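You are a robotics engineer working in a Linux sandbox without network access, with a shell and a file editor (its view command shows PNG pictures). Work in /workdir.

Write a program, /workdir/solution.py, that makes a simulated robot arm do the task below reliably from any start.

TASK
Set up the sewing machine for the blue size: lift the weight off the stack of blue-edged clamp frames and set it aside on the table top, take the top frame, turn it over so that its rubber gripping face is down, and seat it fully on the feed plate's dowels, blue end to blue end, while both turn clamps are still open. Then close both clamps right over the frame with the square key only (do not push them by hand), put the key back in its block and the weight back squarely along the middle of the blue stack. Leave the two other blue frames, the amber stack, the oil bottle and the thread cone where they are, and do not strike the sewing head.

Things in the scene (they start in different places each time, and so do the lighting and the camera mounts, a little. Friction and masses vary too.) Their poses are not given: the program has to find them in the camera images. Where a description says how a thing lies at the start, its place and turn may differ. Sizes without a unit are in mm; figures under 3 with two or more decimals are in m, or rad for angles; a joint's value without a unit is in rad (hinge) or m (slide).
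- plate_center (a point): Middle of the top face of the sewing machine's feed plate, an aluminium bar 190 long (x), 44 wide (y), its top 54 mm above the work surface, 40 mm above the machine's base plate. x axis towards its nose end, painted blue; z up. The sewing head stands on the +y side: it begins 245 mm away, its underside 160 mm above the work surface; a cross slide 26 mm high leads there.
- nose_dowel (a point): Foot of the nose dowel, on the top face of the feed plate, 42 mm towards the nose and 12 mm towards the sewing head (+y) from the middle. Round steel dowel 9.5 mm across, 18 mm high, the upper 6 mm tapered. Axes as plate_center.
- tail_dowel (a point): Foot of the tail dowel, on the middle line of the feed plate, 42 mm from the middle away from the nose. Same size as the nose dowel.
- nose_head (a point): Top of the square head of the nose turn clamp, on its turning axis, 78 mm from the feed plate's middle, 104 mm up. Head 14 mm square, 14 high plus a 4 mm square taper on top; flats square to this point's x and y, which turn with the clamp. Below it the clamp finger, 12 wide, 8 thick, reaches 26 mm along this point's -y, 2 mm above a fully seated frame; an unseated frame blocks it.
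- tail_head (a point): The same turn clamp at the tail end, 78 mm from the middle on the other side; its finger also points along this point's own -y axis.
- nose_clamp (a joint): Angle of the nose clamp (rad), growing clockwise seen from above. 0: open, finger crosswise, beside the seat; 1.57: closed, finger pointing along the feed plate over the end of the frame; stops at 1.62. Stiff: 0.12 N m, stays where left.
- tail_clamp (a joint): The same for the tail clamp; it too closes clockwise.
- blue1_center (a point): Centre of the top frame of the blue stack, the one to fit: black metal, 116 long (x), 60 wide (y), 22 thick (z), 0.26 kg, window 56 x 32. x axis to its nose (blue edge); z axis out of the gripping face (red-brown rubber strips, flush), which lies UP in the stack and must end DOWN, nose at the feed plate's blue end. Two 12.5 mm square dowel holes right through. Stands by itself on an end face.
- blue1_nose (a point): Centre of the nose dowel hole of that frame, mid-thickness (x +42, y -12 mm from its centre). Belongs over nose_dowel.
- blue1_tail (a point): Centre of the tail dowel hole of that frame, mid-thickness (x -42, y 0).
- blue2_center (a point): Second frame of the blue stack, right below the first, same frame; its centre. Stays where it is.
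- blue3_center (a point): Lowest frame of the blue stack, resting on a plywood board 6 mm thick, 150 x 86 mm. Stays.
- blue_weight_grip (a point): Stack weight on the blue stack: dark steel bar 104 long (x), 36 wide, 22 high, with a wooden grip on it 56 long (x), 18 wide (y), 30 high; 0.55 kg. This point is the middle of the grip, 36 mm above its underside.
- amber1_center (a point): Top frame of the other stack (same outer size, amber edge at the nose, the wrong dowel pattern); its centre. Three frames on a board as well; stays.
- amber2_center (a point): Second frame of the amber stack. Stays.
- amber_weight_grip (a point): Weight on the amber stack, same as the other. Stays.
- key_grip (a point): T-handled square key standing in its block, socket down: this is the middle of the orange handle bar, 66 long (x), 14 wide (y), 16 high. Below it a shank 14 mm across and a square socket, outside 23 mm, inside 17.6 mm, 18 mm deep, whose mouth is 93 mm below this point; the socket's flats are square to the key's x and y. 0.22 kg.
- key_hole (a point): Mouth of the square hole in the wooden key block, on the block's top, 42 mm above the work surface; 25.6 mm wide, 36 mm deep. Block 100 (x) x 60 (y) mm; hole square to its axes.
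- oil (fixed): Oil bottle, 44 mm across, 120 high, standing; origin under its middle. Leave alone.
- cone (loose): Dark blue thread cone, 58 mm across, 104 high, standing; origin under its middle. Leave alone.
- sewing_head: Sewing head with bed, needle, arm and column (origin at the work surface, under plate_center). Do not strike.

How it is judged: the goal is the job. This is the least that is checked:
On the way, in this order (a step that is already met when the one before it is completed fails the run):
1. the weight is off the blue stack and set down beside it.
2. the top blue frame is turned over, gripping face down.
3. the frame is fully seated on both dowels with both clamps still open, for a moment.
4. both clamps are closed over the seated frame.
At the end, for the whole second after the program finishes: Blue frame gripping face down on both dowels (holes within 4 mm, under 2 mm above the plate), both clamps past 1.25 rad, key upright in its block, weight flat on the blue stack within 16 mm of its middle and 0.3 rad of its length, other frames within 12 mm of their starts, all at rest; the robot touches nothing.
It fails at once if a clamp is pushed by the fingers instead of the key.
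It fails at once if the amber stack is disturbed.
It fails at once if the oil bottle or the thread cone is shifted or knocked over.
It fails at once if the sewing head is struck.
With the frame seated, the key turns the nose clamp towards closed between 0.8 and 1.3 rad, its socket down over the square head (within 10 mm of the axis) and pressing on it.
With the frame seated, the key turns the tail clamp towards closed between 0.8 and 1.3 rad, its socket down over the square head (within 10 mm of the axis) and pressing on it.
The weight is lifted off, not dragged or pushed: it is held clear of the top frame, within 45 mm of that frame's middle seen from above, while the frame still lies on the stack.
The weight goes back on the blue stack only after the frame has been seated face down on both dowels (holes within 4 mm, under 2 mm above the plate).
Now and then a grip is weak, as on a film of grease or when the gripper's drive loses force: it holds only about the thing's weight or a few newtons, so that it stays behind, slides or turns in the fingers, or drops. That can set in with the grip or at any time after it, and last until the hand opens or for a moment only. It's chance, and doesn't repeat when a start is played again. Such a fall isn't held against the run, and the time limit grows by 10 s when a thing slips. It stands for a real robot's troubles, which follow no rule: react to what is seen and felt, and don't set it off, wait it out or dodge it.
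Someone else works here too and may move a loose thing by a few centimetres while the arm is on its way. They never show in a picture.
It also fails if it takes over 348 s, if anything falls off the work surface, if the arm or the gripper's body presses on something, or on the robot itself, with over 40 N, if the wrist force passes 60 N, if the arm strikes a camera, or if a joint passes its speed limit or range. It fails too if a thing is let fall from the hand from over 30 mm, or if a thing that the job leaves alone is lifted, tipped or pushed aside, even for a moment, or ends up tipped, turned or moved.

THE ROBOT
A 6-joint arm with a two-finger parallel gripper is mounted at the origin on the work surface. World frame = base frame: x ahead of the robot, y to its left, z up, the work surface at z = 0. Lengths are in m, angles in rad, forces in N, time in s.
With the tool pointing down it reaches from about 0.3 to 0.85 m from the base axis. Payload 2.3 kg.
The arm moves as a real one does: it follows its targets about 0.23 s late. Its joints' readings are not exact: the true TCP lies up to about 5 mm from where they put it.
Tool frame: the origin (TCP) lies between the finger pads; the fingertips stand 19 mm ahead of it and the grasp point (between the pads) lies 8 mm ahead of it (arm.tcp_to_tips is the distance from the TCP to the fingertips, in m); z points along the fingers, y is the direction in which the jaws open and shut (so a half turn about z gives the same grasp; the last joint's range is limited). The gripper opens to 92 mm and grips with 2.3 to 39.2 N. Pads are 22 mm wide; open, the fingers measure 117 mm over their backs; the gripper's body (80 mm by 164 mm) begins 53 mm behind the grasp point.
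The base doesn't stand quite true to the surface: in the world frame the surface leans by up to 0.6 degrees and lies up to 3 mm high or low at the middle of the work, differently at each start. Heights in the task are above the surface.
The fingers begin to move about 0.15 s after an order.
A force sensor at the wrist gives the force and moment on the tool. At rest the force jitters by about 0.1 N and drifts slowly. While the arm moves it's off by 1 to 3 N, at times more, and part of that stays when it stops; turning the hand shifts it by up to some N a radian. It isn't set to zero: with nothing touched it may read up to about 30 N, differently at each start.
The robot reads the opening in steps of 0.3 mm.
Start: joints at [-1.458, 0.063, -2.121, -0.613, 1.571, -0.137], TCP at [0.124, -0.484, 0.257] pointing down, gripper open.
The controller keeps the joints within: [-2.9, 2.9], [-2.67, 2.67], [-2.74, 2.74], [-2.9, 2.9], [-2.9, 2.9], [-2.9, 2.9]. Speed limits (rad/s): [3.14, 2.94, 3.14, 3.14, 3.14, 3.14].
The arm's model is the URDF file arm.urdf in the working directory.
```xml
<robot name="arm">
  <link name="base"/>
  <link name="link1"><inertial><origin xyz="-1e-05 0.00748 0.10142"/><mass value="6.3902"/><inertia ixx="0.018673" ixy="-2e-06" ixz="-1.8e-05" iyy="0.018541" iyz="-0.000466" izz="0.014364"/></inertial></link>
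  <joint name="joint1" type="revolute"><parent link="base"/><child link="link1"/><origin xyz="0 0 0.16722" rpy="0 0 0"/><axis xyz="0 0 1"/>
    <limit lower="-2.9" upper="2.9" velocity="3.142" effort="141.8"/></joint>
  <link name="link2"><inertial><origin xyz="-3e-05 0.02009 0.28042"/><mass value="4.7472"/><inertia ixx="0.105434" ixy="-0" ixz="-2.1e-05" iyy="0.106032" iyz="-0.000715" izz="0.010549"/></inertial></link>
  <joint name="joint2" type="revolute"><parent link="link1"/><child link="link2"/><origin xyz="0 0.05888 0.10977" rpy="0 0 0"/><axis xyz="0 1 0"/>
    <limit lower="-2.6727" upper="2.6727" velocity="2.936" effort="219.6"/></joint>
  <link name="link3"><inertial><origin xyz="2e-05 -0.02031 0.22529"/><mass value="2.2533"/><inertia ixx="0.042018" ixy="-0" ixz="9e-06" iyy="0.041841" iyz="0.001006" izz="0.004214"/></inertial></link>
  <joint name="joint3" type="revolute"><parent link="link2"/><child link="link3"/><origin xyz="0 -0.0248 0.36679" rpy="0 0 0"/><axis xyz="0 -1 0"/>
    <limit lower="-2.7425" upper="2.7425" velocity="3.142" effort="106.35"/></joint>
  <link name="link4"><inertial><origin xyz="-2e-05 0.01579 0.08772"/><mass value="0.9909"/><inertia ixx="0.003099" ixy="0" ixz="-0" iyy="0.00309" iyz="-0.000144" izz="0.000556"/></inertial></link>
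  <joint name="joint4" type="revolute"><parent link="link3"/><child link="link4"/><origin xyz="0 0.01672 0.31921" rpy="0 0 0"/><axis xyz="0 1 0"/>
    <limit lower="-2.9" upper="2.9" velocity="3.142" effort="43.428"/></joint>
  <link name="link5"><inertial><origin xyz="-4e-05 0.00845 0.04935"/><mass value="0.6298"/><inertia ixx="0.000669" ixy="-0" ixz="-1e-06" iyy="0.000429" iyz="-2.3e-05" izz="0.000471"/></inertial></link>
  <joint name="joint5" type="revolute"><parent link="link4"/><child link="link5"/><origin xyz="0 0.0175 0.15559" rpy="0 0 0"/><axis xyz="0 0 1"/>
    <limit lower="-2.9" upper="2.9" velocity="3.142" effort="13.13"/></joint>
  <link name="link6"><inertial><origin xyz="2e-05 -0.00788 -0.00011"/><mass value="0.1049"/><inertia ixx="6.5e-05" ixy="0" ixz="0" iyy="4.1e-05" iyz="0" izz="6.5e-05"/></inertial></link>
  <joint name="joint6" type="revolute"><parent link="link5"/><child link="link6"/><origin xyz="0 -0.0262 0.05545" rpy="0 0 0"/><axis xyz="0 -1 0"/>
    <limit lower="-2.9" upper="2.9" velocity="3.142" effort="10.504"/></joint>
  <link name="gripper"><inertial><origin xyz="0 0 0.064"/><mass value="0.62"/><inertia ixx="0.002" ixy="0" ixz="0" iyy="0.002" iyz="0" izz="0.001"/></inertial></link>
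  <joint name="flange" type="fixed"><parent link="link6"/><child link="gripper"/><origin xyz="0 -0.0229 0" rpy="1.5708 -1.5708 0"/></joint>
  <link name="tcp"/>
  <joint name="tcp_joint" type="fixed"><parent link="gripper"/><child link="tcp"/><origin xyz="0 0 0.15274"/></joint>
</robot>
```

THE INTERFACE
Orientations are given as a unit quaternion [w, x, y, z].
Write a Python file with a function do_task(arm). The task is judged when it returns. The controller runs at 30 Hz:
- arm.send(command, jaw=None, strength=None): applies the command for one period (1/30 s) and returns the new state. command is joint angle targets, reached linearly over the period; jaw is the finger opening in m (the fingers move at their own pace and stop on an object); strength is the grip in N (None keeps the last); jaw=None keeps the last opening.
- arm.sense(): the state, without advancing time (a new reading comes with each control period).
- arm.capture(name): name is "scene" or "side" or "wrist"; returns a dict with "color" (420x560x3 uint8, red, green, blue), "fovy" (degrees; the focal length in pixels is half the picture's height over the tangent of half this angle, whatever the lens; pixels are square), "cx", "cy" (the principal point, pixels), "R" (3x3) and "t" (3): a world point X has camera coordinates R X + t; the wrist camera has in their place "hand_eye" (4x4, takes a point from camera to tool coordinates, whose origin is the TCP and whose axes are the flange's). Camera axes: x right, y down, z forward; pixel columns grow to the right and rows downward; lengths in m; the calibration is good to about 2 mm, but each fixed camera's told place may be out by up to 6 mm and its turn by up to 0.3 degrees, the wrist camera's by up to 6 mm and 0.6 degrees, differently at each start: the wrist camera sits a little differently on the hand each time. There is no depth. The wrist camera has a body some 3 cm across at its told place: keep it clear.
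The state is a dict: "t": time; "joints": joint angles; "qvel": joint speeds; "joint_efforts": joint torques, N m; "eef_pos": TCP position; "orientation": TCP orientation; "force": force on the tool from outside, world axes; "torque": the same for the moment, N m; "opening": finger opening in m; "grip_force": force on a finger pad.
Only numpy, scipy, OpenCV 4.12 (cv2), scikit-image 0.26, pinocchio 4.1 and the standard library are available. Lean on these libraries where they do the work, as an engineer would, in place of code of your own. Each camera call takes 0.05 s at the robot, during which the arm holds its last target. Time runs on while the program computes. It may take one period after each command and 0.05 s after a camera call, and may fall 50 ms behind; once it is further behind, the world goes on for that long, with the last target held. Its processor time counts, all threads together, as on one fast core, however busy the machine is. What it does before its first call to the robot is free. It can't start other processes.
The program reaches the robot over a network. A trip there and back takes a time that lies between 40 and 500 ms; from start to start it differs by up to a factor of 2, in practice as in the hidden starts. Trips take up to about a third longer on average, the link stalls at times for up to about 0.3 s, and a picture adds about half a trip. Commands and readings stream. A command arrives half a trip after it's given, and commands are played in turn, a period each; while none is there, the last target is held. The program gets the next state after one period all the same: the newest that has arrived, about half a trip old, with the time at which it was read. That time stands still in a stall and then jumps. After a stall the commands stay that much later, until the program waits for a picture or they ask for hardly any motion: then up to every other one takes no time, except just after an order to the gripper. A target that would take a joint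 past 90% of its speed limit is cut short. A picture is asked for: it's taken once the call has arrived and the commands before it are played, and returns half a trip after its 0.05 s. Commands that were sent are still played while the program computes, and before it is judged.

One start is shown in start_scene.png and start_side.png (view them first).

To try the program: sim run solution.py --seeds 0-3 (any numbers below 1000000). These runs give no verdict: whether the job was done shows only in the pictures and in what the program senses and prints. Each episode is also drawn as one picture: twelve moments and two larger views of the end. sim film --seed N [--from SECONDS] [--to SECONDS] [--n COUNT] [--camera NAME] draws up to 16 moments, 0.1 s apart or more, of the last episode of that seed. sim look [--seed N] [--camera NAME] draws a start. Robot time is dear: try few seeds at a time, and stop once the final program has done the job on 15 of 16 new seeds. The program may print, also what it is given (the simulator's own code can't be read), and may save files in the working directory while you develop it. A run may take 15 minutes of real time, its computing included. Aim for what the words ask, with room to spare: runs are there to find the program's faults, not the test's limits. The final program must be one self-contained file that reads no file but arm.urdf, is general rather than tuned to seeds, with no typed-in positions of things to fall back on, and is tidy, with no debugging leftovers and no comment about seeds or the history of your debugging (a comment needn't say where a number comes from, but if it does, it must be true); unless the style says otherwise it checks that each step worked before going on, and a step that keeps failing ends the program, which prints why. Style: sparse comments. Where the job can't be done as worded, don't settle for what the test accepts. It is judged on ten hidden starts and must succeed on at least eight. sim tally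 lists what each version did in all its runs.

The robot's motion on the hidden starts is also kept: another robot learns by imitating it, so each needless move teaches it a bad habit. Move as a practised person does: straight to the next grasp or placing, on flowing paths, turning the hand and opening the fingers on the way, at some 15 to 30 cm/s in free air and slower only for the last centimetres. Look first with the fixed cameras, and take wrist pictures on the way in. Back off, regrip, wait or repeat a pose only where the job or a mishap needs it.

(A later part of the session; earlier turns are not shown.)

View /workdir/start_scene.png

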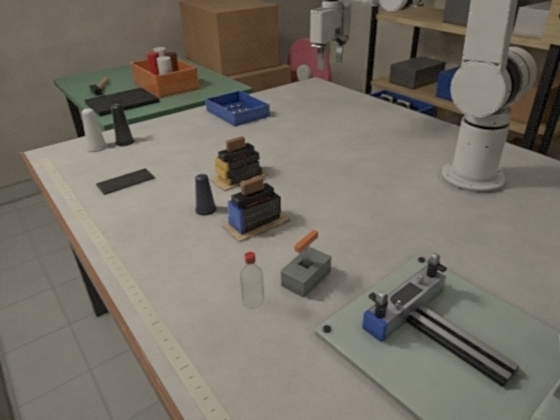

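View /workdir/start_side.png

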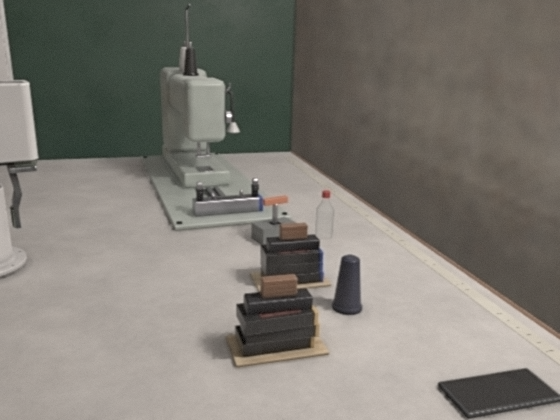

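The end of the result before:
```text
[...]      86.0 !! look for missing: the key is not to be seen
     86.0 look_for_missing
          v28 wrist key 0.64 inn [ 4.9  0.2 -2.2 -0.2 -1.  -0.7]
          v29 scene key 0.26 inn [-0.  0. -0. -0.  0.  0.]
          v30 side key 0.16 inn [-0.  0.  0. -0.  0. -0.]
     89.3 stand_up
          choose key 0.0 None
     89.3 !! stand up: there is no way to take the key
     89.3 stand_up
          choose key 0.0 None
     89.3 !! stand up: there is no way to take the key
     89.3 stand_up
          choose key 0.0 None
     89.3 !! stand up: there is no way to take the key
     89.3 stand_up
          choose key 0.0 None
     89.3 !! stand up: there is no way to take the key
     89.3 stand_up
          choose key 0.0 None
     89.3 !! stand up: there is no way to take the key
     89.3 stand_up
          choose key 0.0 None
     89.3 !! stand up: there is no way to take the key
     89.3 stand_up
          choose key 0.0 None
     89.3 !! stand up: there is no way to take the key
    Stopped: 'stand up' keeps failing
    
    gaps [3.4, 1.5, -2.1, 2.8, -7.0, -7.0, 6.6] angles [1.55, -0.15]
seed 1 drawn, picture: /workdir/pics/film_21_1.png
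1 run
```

```bash
cd /workdir; cat > dev/raw.py <<'E'
from rd import *
V=views(load(sys.argv[1]));x0,x1,y0,y1,z,n=map(int,sys.argv[2].split(','));ims=[]
for k in map(int,sys.argv[3:]):
    im=draw(world(V[k]['post']),V[k]['v'],zoom=z,crop=(x0,x1,y0,y1));cv2.putText(im,f"{k}",(5,20),0,.6,(255,255,0),2);ims.append(im)
sheet(ims,n)
E
python dev/raw.py 53385 190,390,130,360,3,3 10 11 12 13 14 15 18 22 28;  python dev/rd.py 53385 log 43.3 49.5 5
```

View /workdir/pics/z.png

```text
43.33 [489.6 200.2 183.5] [489.7 200.2 187.4] q6 0.29 0.29 F [0. 0. 0.] [0. 0. 0.] 0 13.9 16.0
43.50 [489.6 200.2 182.8] [489.9 200.2 185.3] q6 0.29 0.29 F [-0.6 -0.1  2.6] [-0.06  0.36  0.01] 0 13.9 16.0
43.64 [489.6 200.2 182.1] [490.  200.3 185.2] q6 0.29 0.29 F [-1.  -0.1  3.8] [-0.05  0.52  0.01] 0 13.9 16.0
43.83 [490.1 200.3 185.2] [490.5 200.4 185.2] q6 0.3 0.29 F [-1.9 -0.5 10. ] [-0.12  1.14  0.04] 0 13.9 16.0
43.98 [490.1 200.1 185.2] [491.  200.6 185.2] q6 0.39 0.29 F [-2.7 -0.6 13. ] [-0.15  1.43  0.03] 0 13.9 16.0
44.16 [489.9 199.8 185.3] [491.4 200.7 185.1] q6 0.56 0.29 F [-2.8 -1.  15.1] [-0.2   1.5   0.05] 0 13.9 16.0
44.33 [489.7 199.5 185.3] [491.3 200.7 185.2] q6 0.75 0.3 F [-0.7 -0.3  5.8] [-0.11  0.54  0.03] 0 13.9 16.0
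44.50 [489.4 199.2 185.3] [490.7 200.7 185.2] q6 0.94 0.36 F [-0.1  0.3  5.4] [-0.    0.37  0.  ] 0 13.9 16.0
44.66 [489.  198.9 185.4] [490.8 200.3 185.2] q6 1.13 0.47 F [ 1.3 -0.2  2.8] [-0.07 -0.2   0.  ] 0 13.9 16.0
44.83 [488.6 198.8 185.4] [490.8 199.9 185.3] q6 1.33 0.64 F [2.9 0.  2.1] [ 0.13 -0.5   0.06] 0 13.9 16.0
45.00 [488.2 198.7 185.5] [490.5 199.6 185.3] q6 1.53 0.83 F [2.9 0.1 1.4] [ 0.15 -0.54  0.07] 0 13.9 16.0
45.15 [487.8 198.6 185.5] [490.2 199.3 185.3] q6 1.74 1.0 F [2.5 0.3 2.3] [ 0.15 -0.53  0.06] 0 13.9 16.0
45.33 [487.7 198.6 185.4] [489.8 199.1 185.4] q6 1.9 1.22 F [2.1 0.3 1.8] [ 0.15 -0.51  0.06] 0 13.9 16.0
45.49 [487.7 198.7 185.3] [489.4 198.9 185.4] q6 1.95 1.41 F [ 2.  -0.2  1.5] [ 0.14 -0.5   0.06] 0 13.9 16.0
45.66 [487.7 198.7 185.3] [488.6 198.7 185.5] q6 1.94 1.62 F [ 2.7 -0.3 -0.5] [ 0.05 -0.55  0.05] 0 13.9 16.1
45.80 [487.7 198.7 185.3] [488.5 198.3 185.6] q6 1.94 1.77 F [1.5 0.8 1.8] [ 0.4  -0.32  0.09] 0 13.9 16.0
46.58 [487.7 198.7 185.3] [488.  198.6 185.6] q6 1.97 1.94 F [ 1.6 -0.5  2.3] [ 0.15 -0.39  0.05] 0 13.9 16.0
46.73 [487.5 198.9 185.4] [488.  198.6 185.6] q6 2.08 1.94 F [ 1.8 -0.6  2.8] [ 0.12 -0.42  0.04] 0 13.9 16.0
46.90 [487.5 198.9 185.3] [487.9 198.6 185.6] q6 2.1 1.94 F [ 2.  -0.5  3.2] [ 0.11 -0.44  0.05] 0 13.9 16.0
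47.08 [487.5 198.9 185.3] [487.9 198.6 185.6] q6 2.09 1.97 F [ 1.9 -0.1  1.9] [ 0.07 -0.41  0.07] 0 13.9 16.0
47.84 [487.5 198.9 185.3] [487.7 198.9 185.6] q6 2.07 2.09 F [ 1.8 -1.3  6.3] [ 0.09 -0.47  0.05] 0 13.9 16.0
48.02 [487.7 198.6 185.4] [487.7 198.9 185.6] q6 1.92 2.09 F [ 1.9 -1.3  6.8] [ 0.09 -0.49  0.05] 0 13.9 16.0
48.17 [487.8 198.6 185.3] [487.7 198.9 185.6] q6 1.87 2.09 F [ 1.8 -1.4  7.5] [ 0.1  -0.5   0.04] 0 13.9 16.0
48.33 [487.8 198.6 188.4] [487.5 199.2 185.5] q6 1.89 2.07 F [ 2.1 -2.9 15.1] [ 0.15 -0.67 -0.08] 0 13.9 16.0
48.51 [487.8 198.6 214.1] [487.7 199.4 185.5] q6 1.89 1.98 F [ 1.8 -2.7 12.2] [-0.03 -0.51 -0.08] 0 13.9 16.0
48.68 [489.8 198.7 231. ] [487.7 199.4 185.5] q6 1.87 1.91 F [ 1.6 -2.3  9.7] [ 0.04 -0.39 -0.08] 0 13.9 16.0
48.83 [501.3 199.8 227.4] [486.9 199.2 185.6] q6 1.72 1.89 F [ 3.6 -1.3  4.7] [-0.03 -0.86 -0.14] 0 13.9 16.0
49.00 [522.6 201.9 227.7] [484.6 198.7 197. ] q6 1.44 1.89 F [ 2.4 -1.  -0.6] [-0.23 -0.52 -0.07] 0 14.5 16.0
49.17 [546.5 204.2 227.9] [486.7 199.3 219.4] q6 1.14 1.87 F [-1.9 -1.6  0.5] [-0.21  0.44  0.09] 0 13.9 16.0
49.34 [569.6 206.5 227.9] [493.3 200.  224. ] q6 0.87 1.77 F [-2.1 -1.3  0.2] [-0.22  0.45  0.08] 0 13.9 16.0
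49.50 [592.8 208.7 228.1] [508.6 201.3 223.5] q6 0.6 1.57 F [-1.2 -1.2  0.4] [-0.24  0.38  0.07] 0 13.9 16.0
```

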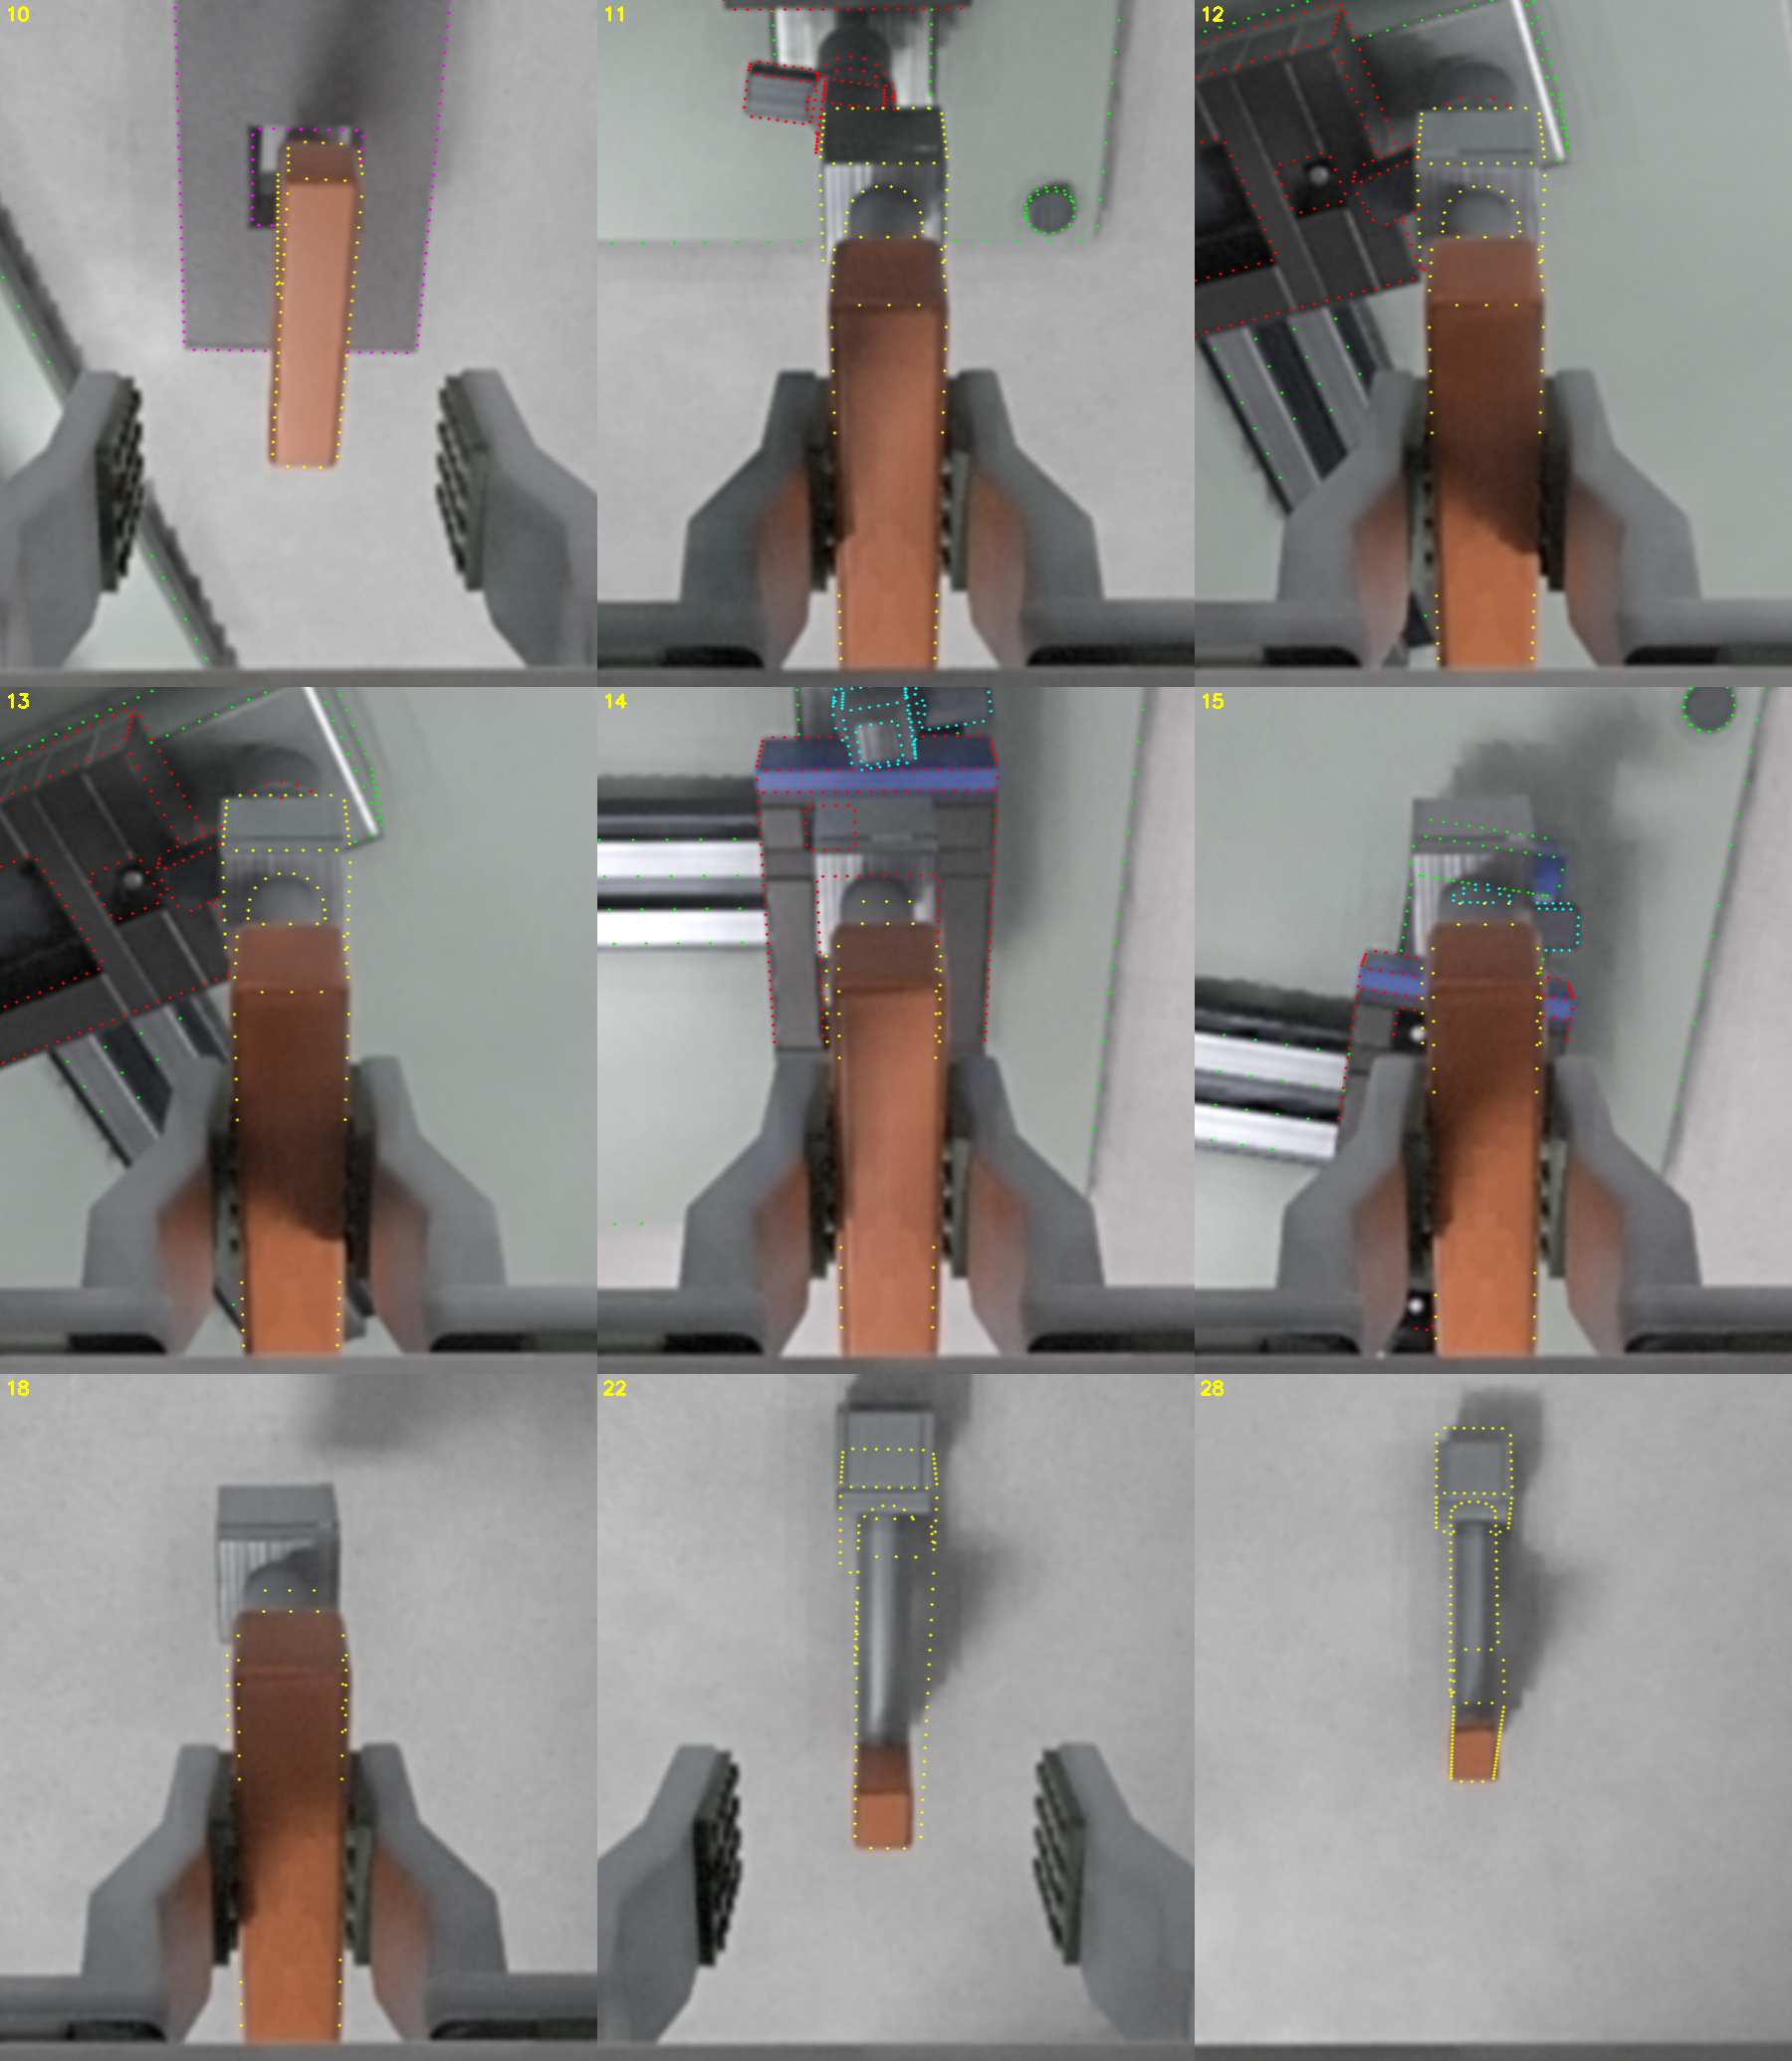

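```bash
cd /workdir; cp runs/53385.pkl runs/a1.pkl; python - <<'E'
p='src/b_shapes.py';s=open(p).read()
s=s.replace('''    def __init__(self, pitch=3.0):
        self.pitch = pitch
''','''    def __init__(self, pitch=3.0, fewest=1):
        self.pitch, self.fewest = pitch, fewest
''').replace("count = max(1, int(norm(b - a) / self.pitch))","length = norm(b - a)\n        count = max(self.fewest if length > 8 else 1, int(length / self.pitch))").replace("along = (b - a) / norm(b - a)","along = (b - a) / length")
s=s.replace('''def key_shape():
    s = Shape()''','''def key_shape():
    s = Shape(5, 8)''').replace('''of the grip."""
    s = Shape()''','''of the grip."""
    s = Shape(4, 7)''')
s=s.replace("(-32.7, 32.7), (-22.5, 22.5)","(-32.6, 32.6), (-22.2, 22.2)")
s=s.replace('''(-8, 8), "warm", 6, bevel=0.5)''','''(-8, 8), "warm", 6, bevel=0.3)''')
open(p,'w').write(s)
p='src/c_vision.py';s=open(p).read()
s=s.replace("/ (shown.sum(1) + 8) +","/ (shown.sum(1).mean() + 8) +")
s=s.replace('''    return v, information, np.mean((np.abs(gap - A @ step) < 1.2) & (lined_up > 0.2))''','''    found = (np.abs(gap - A @ step) < 1.3) & (lined_up > 0.2)
    return Fit(v, information, found.mean() * ramp(colour_match(view, shape, M, blockers), 0.2, 0.5), found.sum())''')
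s=s.replace("return start, np.zeros((6, 6)), 0.0","return Fit(start, np.zeros((6, 6)), 0.0, 0)")
a=s.index('def align');b=s.index('    v, stiffness')
s=s[:a]+'''def colour_match(view, shape, M, blockers):
    X = carry(M, shape.spots)
    uv = view.project(X)
    shown = ((shape.spot_faces @ M[:3, :3].T * X).sum(1) < -0.2 * norm(X, axis=1)) & view.inside(uv)
    shown[shown] = ~hidden(X[shown], [(M, shape.solids), *blockers])
    groups = [shown & (shape.colours == colour) for colour in np.unique(shape.colours)]
    matches = [sample(view.colour(shape.colours[g][0]), uv[None, g]).mean() for g in groups if g.sum() > 3]
    return np.mean(matches) if matches else 1.0


Fit = namedtuple("Fit", "offset information support edges")


def align(view, shape, M0, start, prior, blockers, reaches):
    """Pulls the shape's edges onto the picture's, starting at an offset from the pose M0."""
'''+s[b:]
open(p,'w').write(s)
p='src/d_world.py';s=open(p).read()
s=s.replace("0.0012 ** 2","0.0025 ** 2")
s=s.replace('''        v, information, support = align(view, thing.shape, M, start, S, blockers, reaches)
''','''        v, information, support, _ = align(view, thing.shape, M, start, S, blockers, reaches)
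''')
s=s.replace('''    def calibrate_wrist''','''    def trial(self, view, thing, guess, spread):
        """Fits a thing's edges near a guess without learning; spread is in the thing's own axes."""
        M = inv(self.camera(view)) @ guess
        fit = align(view, thing.shape, M, np.zeros(6), np.diag(spread) ** 2, self.blockers(view, [thing]), (5, 3, 2))
        return guess @ nudge(fit.offset), fit

    def calibrate_wrist''')
open(p,'w').write(s)
p='src/f_job.py';s=open(p).read()
a=s.index('        for slide, turn, count in');b=s.index('    def look_for_missing')
s=s[:a]+'''        give = np.array([3 * MM, 0.4 * MM, 3 * MM, 0.02, 0.04, 0.01])
        own = np.abs(np.kron(np.eye(2), before[:3, :3].T @ tool[:3, :3])) @ give
        trials = [world.trial(view, thing, before, own)]
        for slide, turn, count in ((8 * MM, 0.15, 150), (18 * MM, 0.5, 400), (25 * MM, 1.5, 900)):
            if max(fit.support for _, fit in trials) < 0.8:
                guess, _ = world.search([view], thing.shape, before, [slide, 0, slide, 0.03, turn, 0], [thing],
                                        tool[:3, :3], 7, count, 0.6)
                trials.append(world.trial(view, thing, guess, own))
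        guess, _ = max(trials, key=lambda trial: trial[1].edges * trial[1].support)
        change = offset(before, guess)
        shift, swing = norm(change[:3]), norm(change[3:])
        world.loosen(thing, give / 2 + [shift, 0, shift, 0, swing, 0])
        if world.measure(view, thing, guess, 0.55, (3, 2, 2)) < 0.55:
            raise Mishap(f"the {thing.name} is not to be made out in the fingers")

'''+s[b:]
s=s.replace("KEY_PLAY = np.arcsin(17.6 / 14 / np.sqrt(2)) - np.pi / 4","KEY_PLAY = 0.42  # the socket's play on the head plus the give of the pads")
s=s.replace("for d in (22, 35) for side in (1, -1)]\n\n","for d in (22, 35) for side in (1, -1)] + [\n    grasps((6 * end, 0, -6), EY, leaning(-EZ, end * EX, d), 14) for d in (45, 62) for end in (1, -1)]\n\n")
s=s.replace("(np.pi / 2 + 0.05) * EX)])}","(np.pi / 2 + 0.05) * EX),\n                                      rigid(31 * MM * EZ, (np.pi / 2 - 0.25) * EY)])}")
s=s.replace("turn(-0.6 * KEY_PLAY)","turn(-0.55 * KEY_PLAY)")
import re
s=s.replace("self.exit = [-50 * MM * tool[:3, 2]]","self.exit = [(-50 * MM * tool[:3, 2], NEAR_SPEED)]")
s=s.replace("self.exit = [lift * EZ]","self.exit = [(lift * EZ, 0.09 if thing is self.key else NEAR_SPEED)]")
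s=s.replace("self.exit = [-45 * MM * robot.tool[:3, 2]]","self.exit = [(-45 * MM * robot.tool[:3, 2], NEAR_SPEED)]")
s=s.replace("self.exit = [45 * MM * EZ]","self.exit = [(45 * MM * EZ, 0.08)]").replace("self.exit = [42 * MM * EZ]","self.exit = [(38 * MM * EZ, 0.07)]").replace("[20 * MM * EZ]","[(20 * MM * EZ, NEAR_SPEED)]")
open(p,'w').write(s)
p='src/e_motion.py';s=open(p).read()
s=s.replace("for shift in leave:","for shift, speed in leave:").replace("shift), NEAR_SPEED, 0.25)","shift), speed, 0.3)").replace("Leaves by the given shifts,","Leaves by leave = [(shift, speed)],")
open(p,'w').write(s)
E
cat >> dev/rd.py <<'E'
def job(V,k,which='pre'):
    w=world(V[k][which]);j=Job.__new__(Job);j.world=w;D=w.D;r=Robot.__new__(Robot);r.world=w;r.q=V[k]['v'].q;r.posture=np.array([-1.458,0.063,-2.121,-0.613,1.571,-0.137]);r.camera_spot=np.array([.0675,-.0045,-.133])
    r.held=next((t for t in w.things if t.parent is HAND),None);j.robot=r
    for a,n in dict(plate='feed plate',block='key block',frame='frame',pile='blue stack',weight='weight',key='key').items():setattr(j,a,D.get(n) or Thing(n,SH[n]))
    j.clamps=[D['tail clamp'],D['nose clamp']];w.arm_moved();return j
E
cat > dev/t5.py <<'E'
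from rd import *
V=views(load('a1'));ims=[]
j0=job(V,11);j0.track_held(V[11]['v']);G=j0.world.local(j0.key)
for k in (5,7,9,11,12,13,14,15,16,17,18,19):
    j=job(V,k);t=j.robot.held;v=V[k]['v']
    if k>11:j.world.put(t,G,np.array([.5*MM,.15*MM,.7*MM,.003,.008,.003]),HAND)
    t0=time.process_time();j.track_held(v);print(k,show(j.world.local(t)),round(j.world.measure(v,t),2),round(time.process_time()-t0,2),(j.world.local(t)@[0,0,-.093,1])[:3]*1000)
    if k>=14:ims.append(draw(j.world,v,[t],3,(190,390,130,360)))
for k in(10,22):
    j=job(V,k);print(k,j.track(V[k]['v'],j.key,MOVED))
sheet(ims,3)
E
python dev/t5.py
```

View /workdir/pics/z.png

```text
5 [  -0.4   -0.2    9.3 -180.    -1.3   -0. ] 0.88 0.1 [ -2.627  -0.292 102.232]
7 [ -4.1   0.   14.8 179.9 -25.1   0.2] 0.98 0.12 [-43.612   0.063  98.978]
9 [ -3.2  -0.   15.3   0.1 -23.5  -0.1] 0.98 0.11 [ 33.816   0.132 -69.961]
11 [ -0.6   0.    7.3 179.9 -15.7 180. ] 0.86 0.06 [24.627 -0.155 96.802]
12 [ -0.6  -0.    7.6 179.4 -15.2 179.8] 0.83 0.1 [23.795 -1.08  97.486]
13 [ -0.6  -0.1   7.9 179.4 -15.3 180. ] 0.79 0.1 [23.907 -1.105 97.649]
14 [  -0.5    0.1    6.7  178.8  -15.6 -179.8] 0.85 0.29 [24.519 -1.899 96.13 ]
15 [  -3.1   -0.2   10.1 -179.2    1.2  179.9] 0.81 0.63 [ -5.075   1.08  103.014]
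16 [  -0.2    0.     5.4  178.8  -15.3 -179.9] 0.82 0.08 [24.326 -1.956 95.05 ]
17 [   0.4   -0.     2.8  178.5  -15.2 -179.8] 0.86 0.17 [24.762 -2.508 92.419]
18 [  -0.3   -0.1    7.7  178.8  -15.1 -180. ] 0.85 0.09 [23.853 -1.99  97.48 ]
19 [  -0.3   -0.1    7.7  178.8  -15.1 -180. ] 0.84 0.07 [23.843 -2.001 97.453]
10 True
22 False
```

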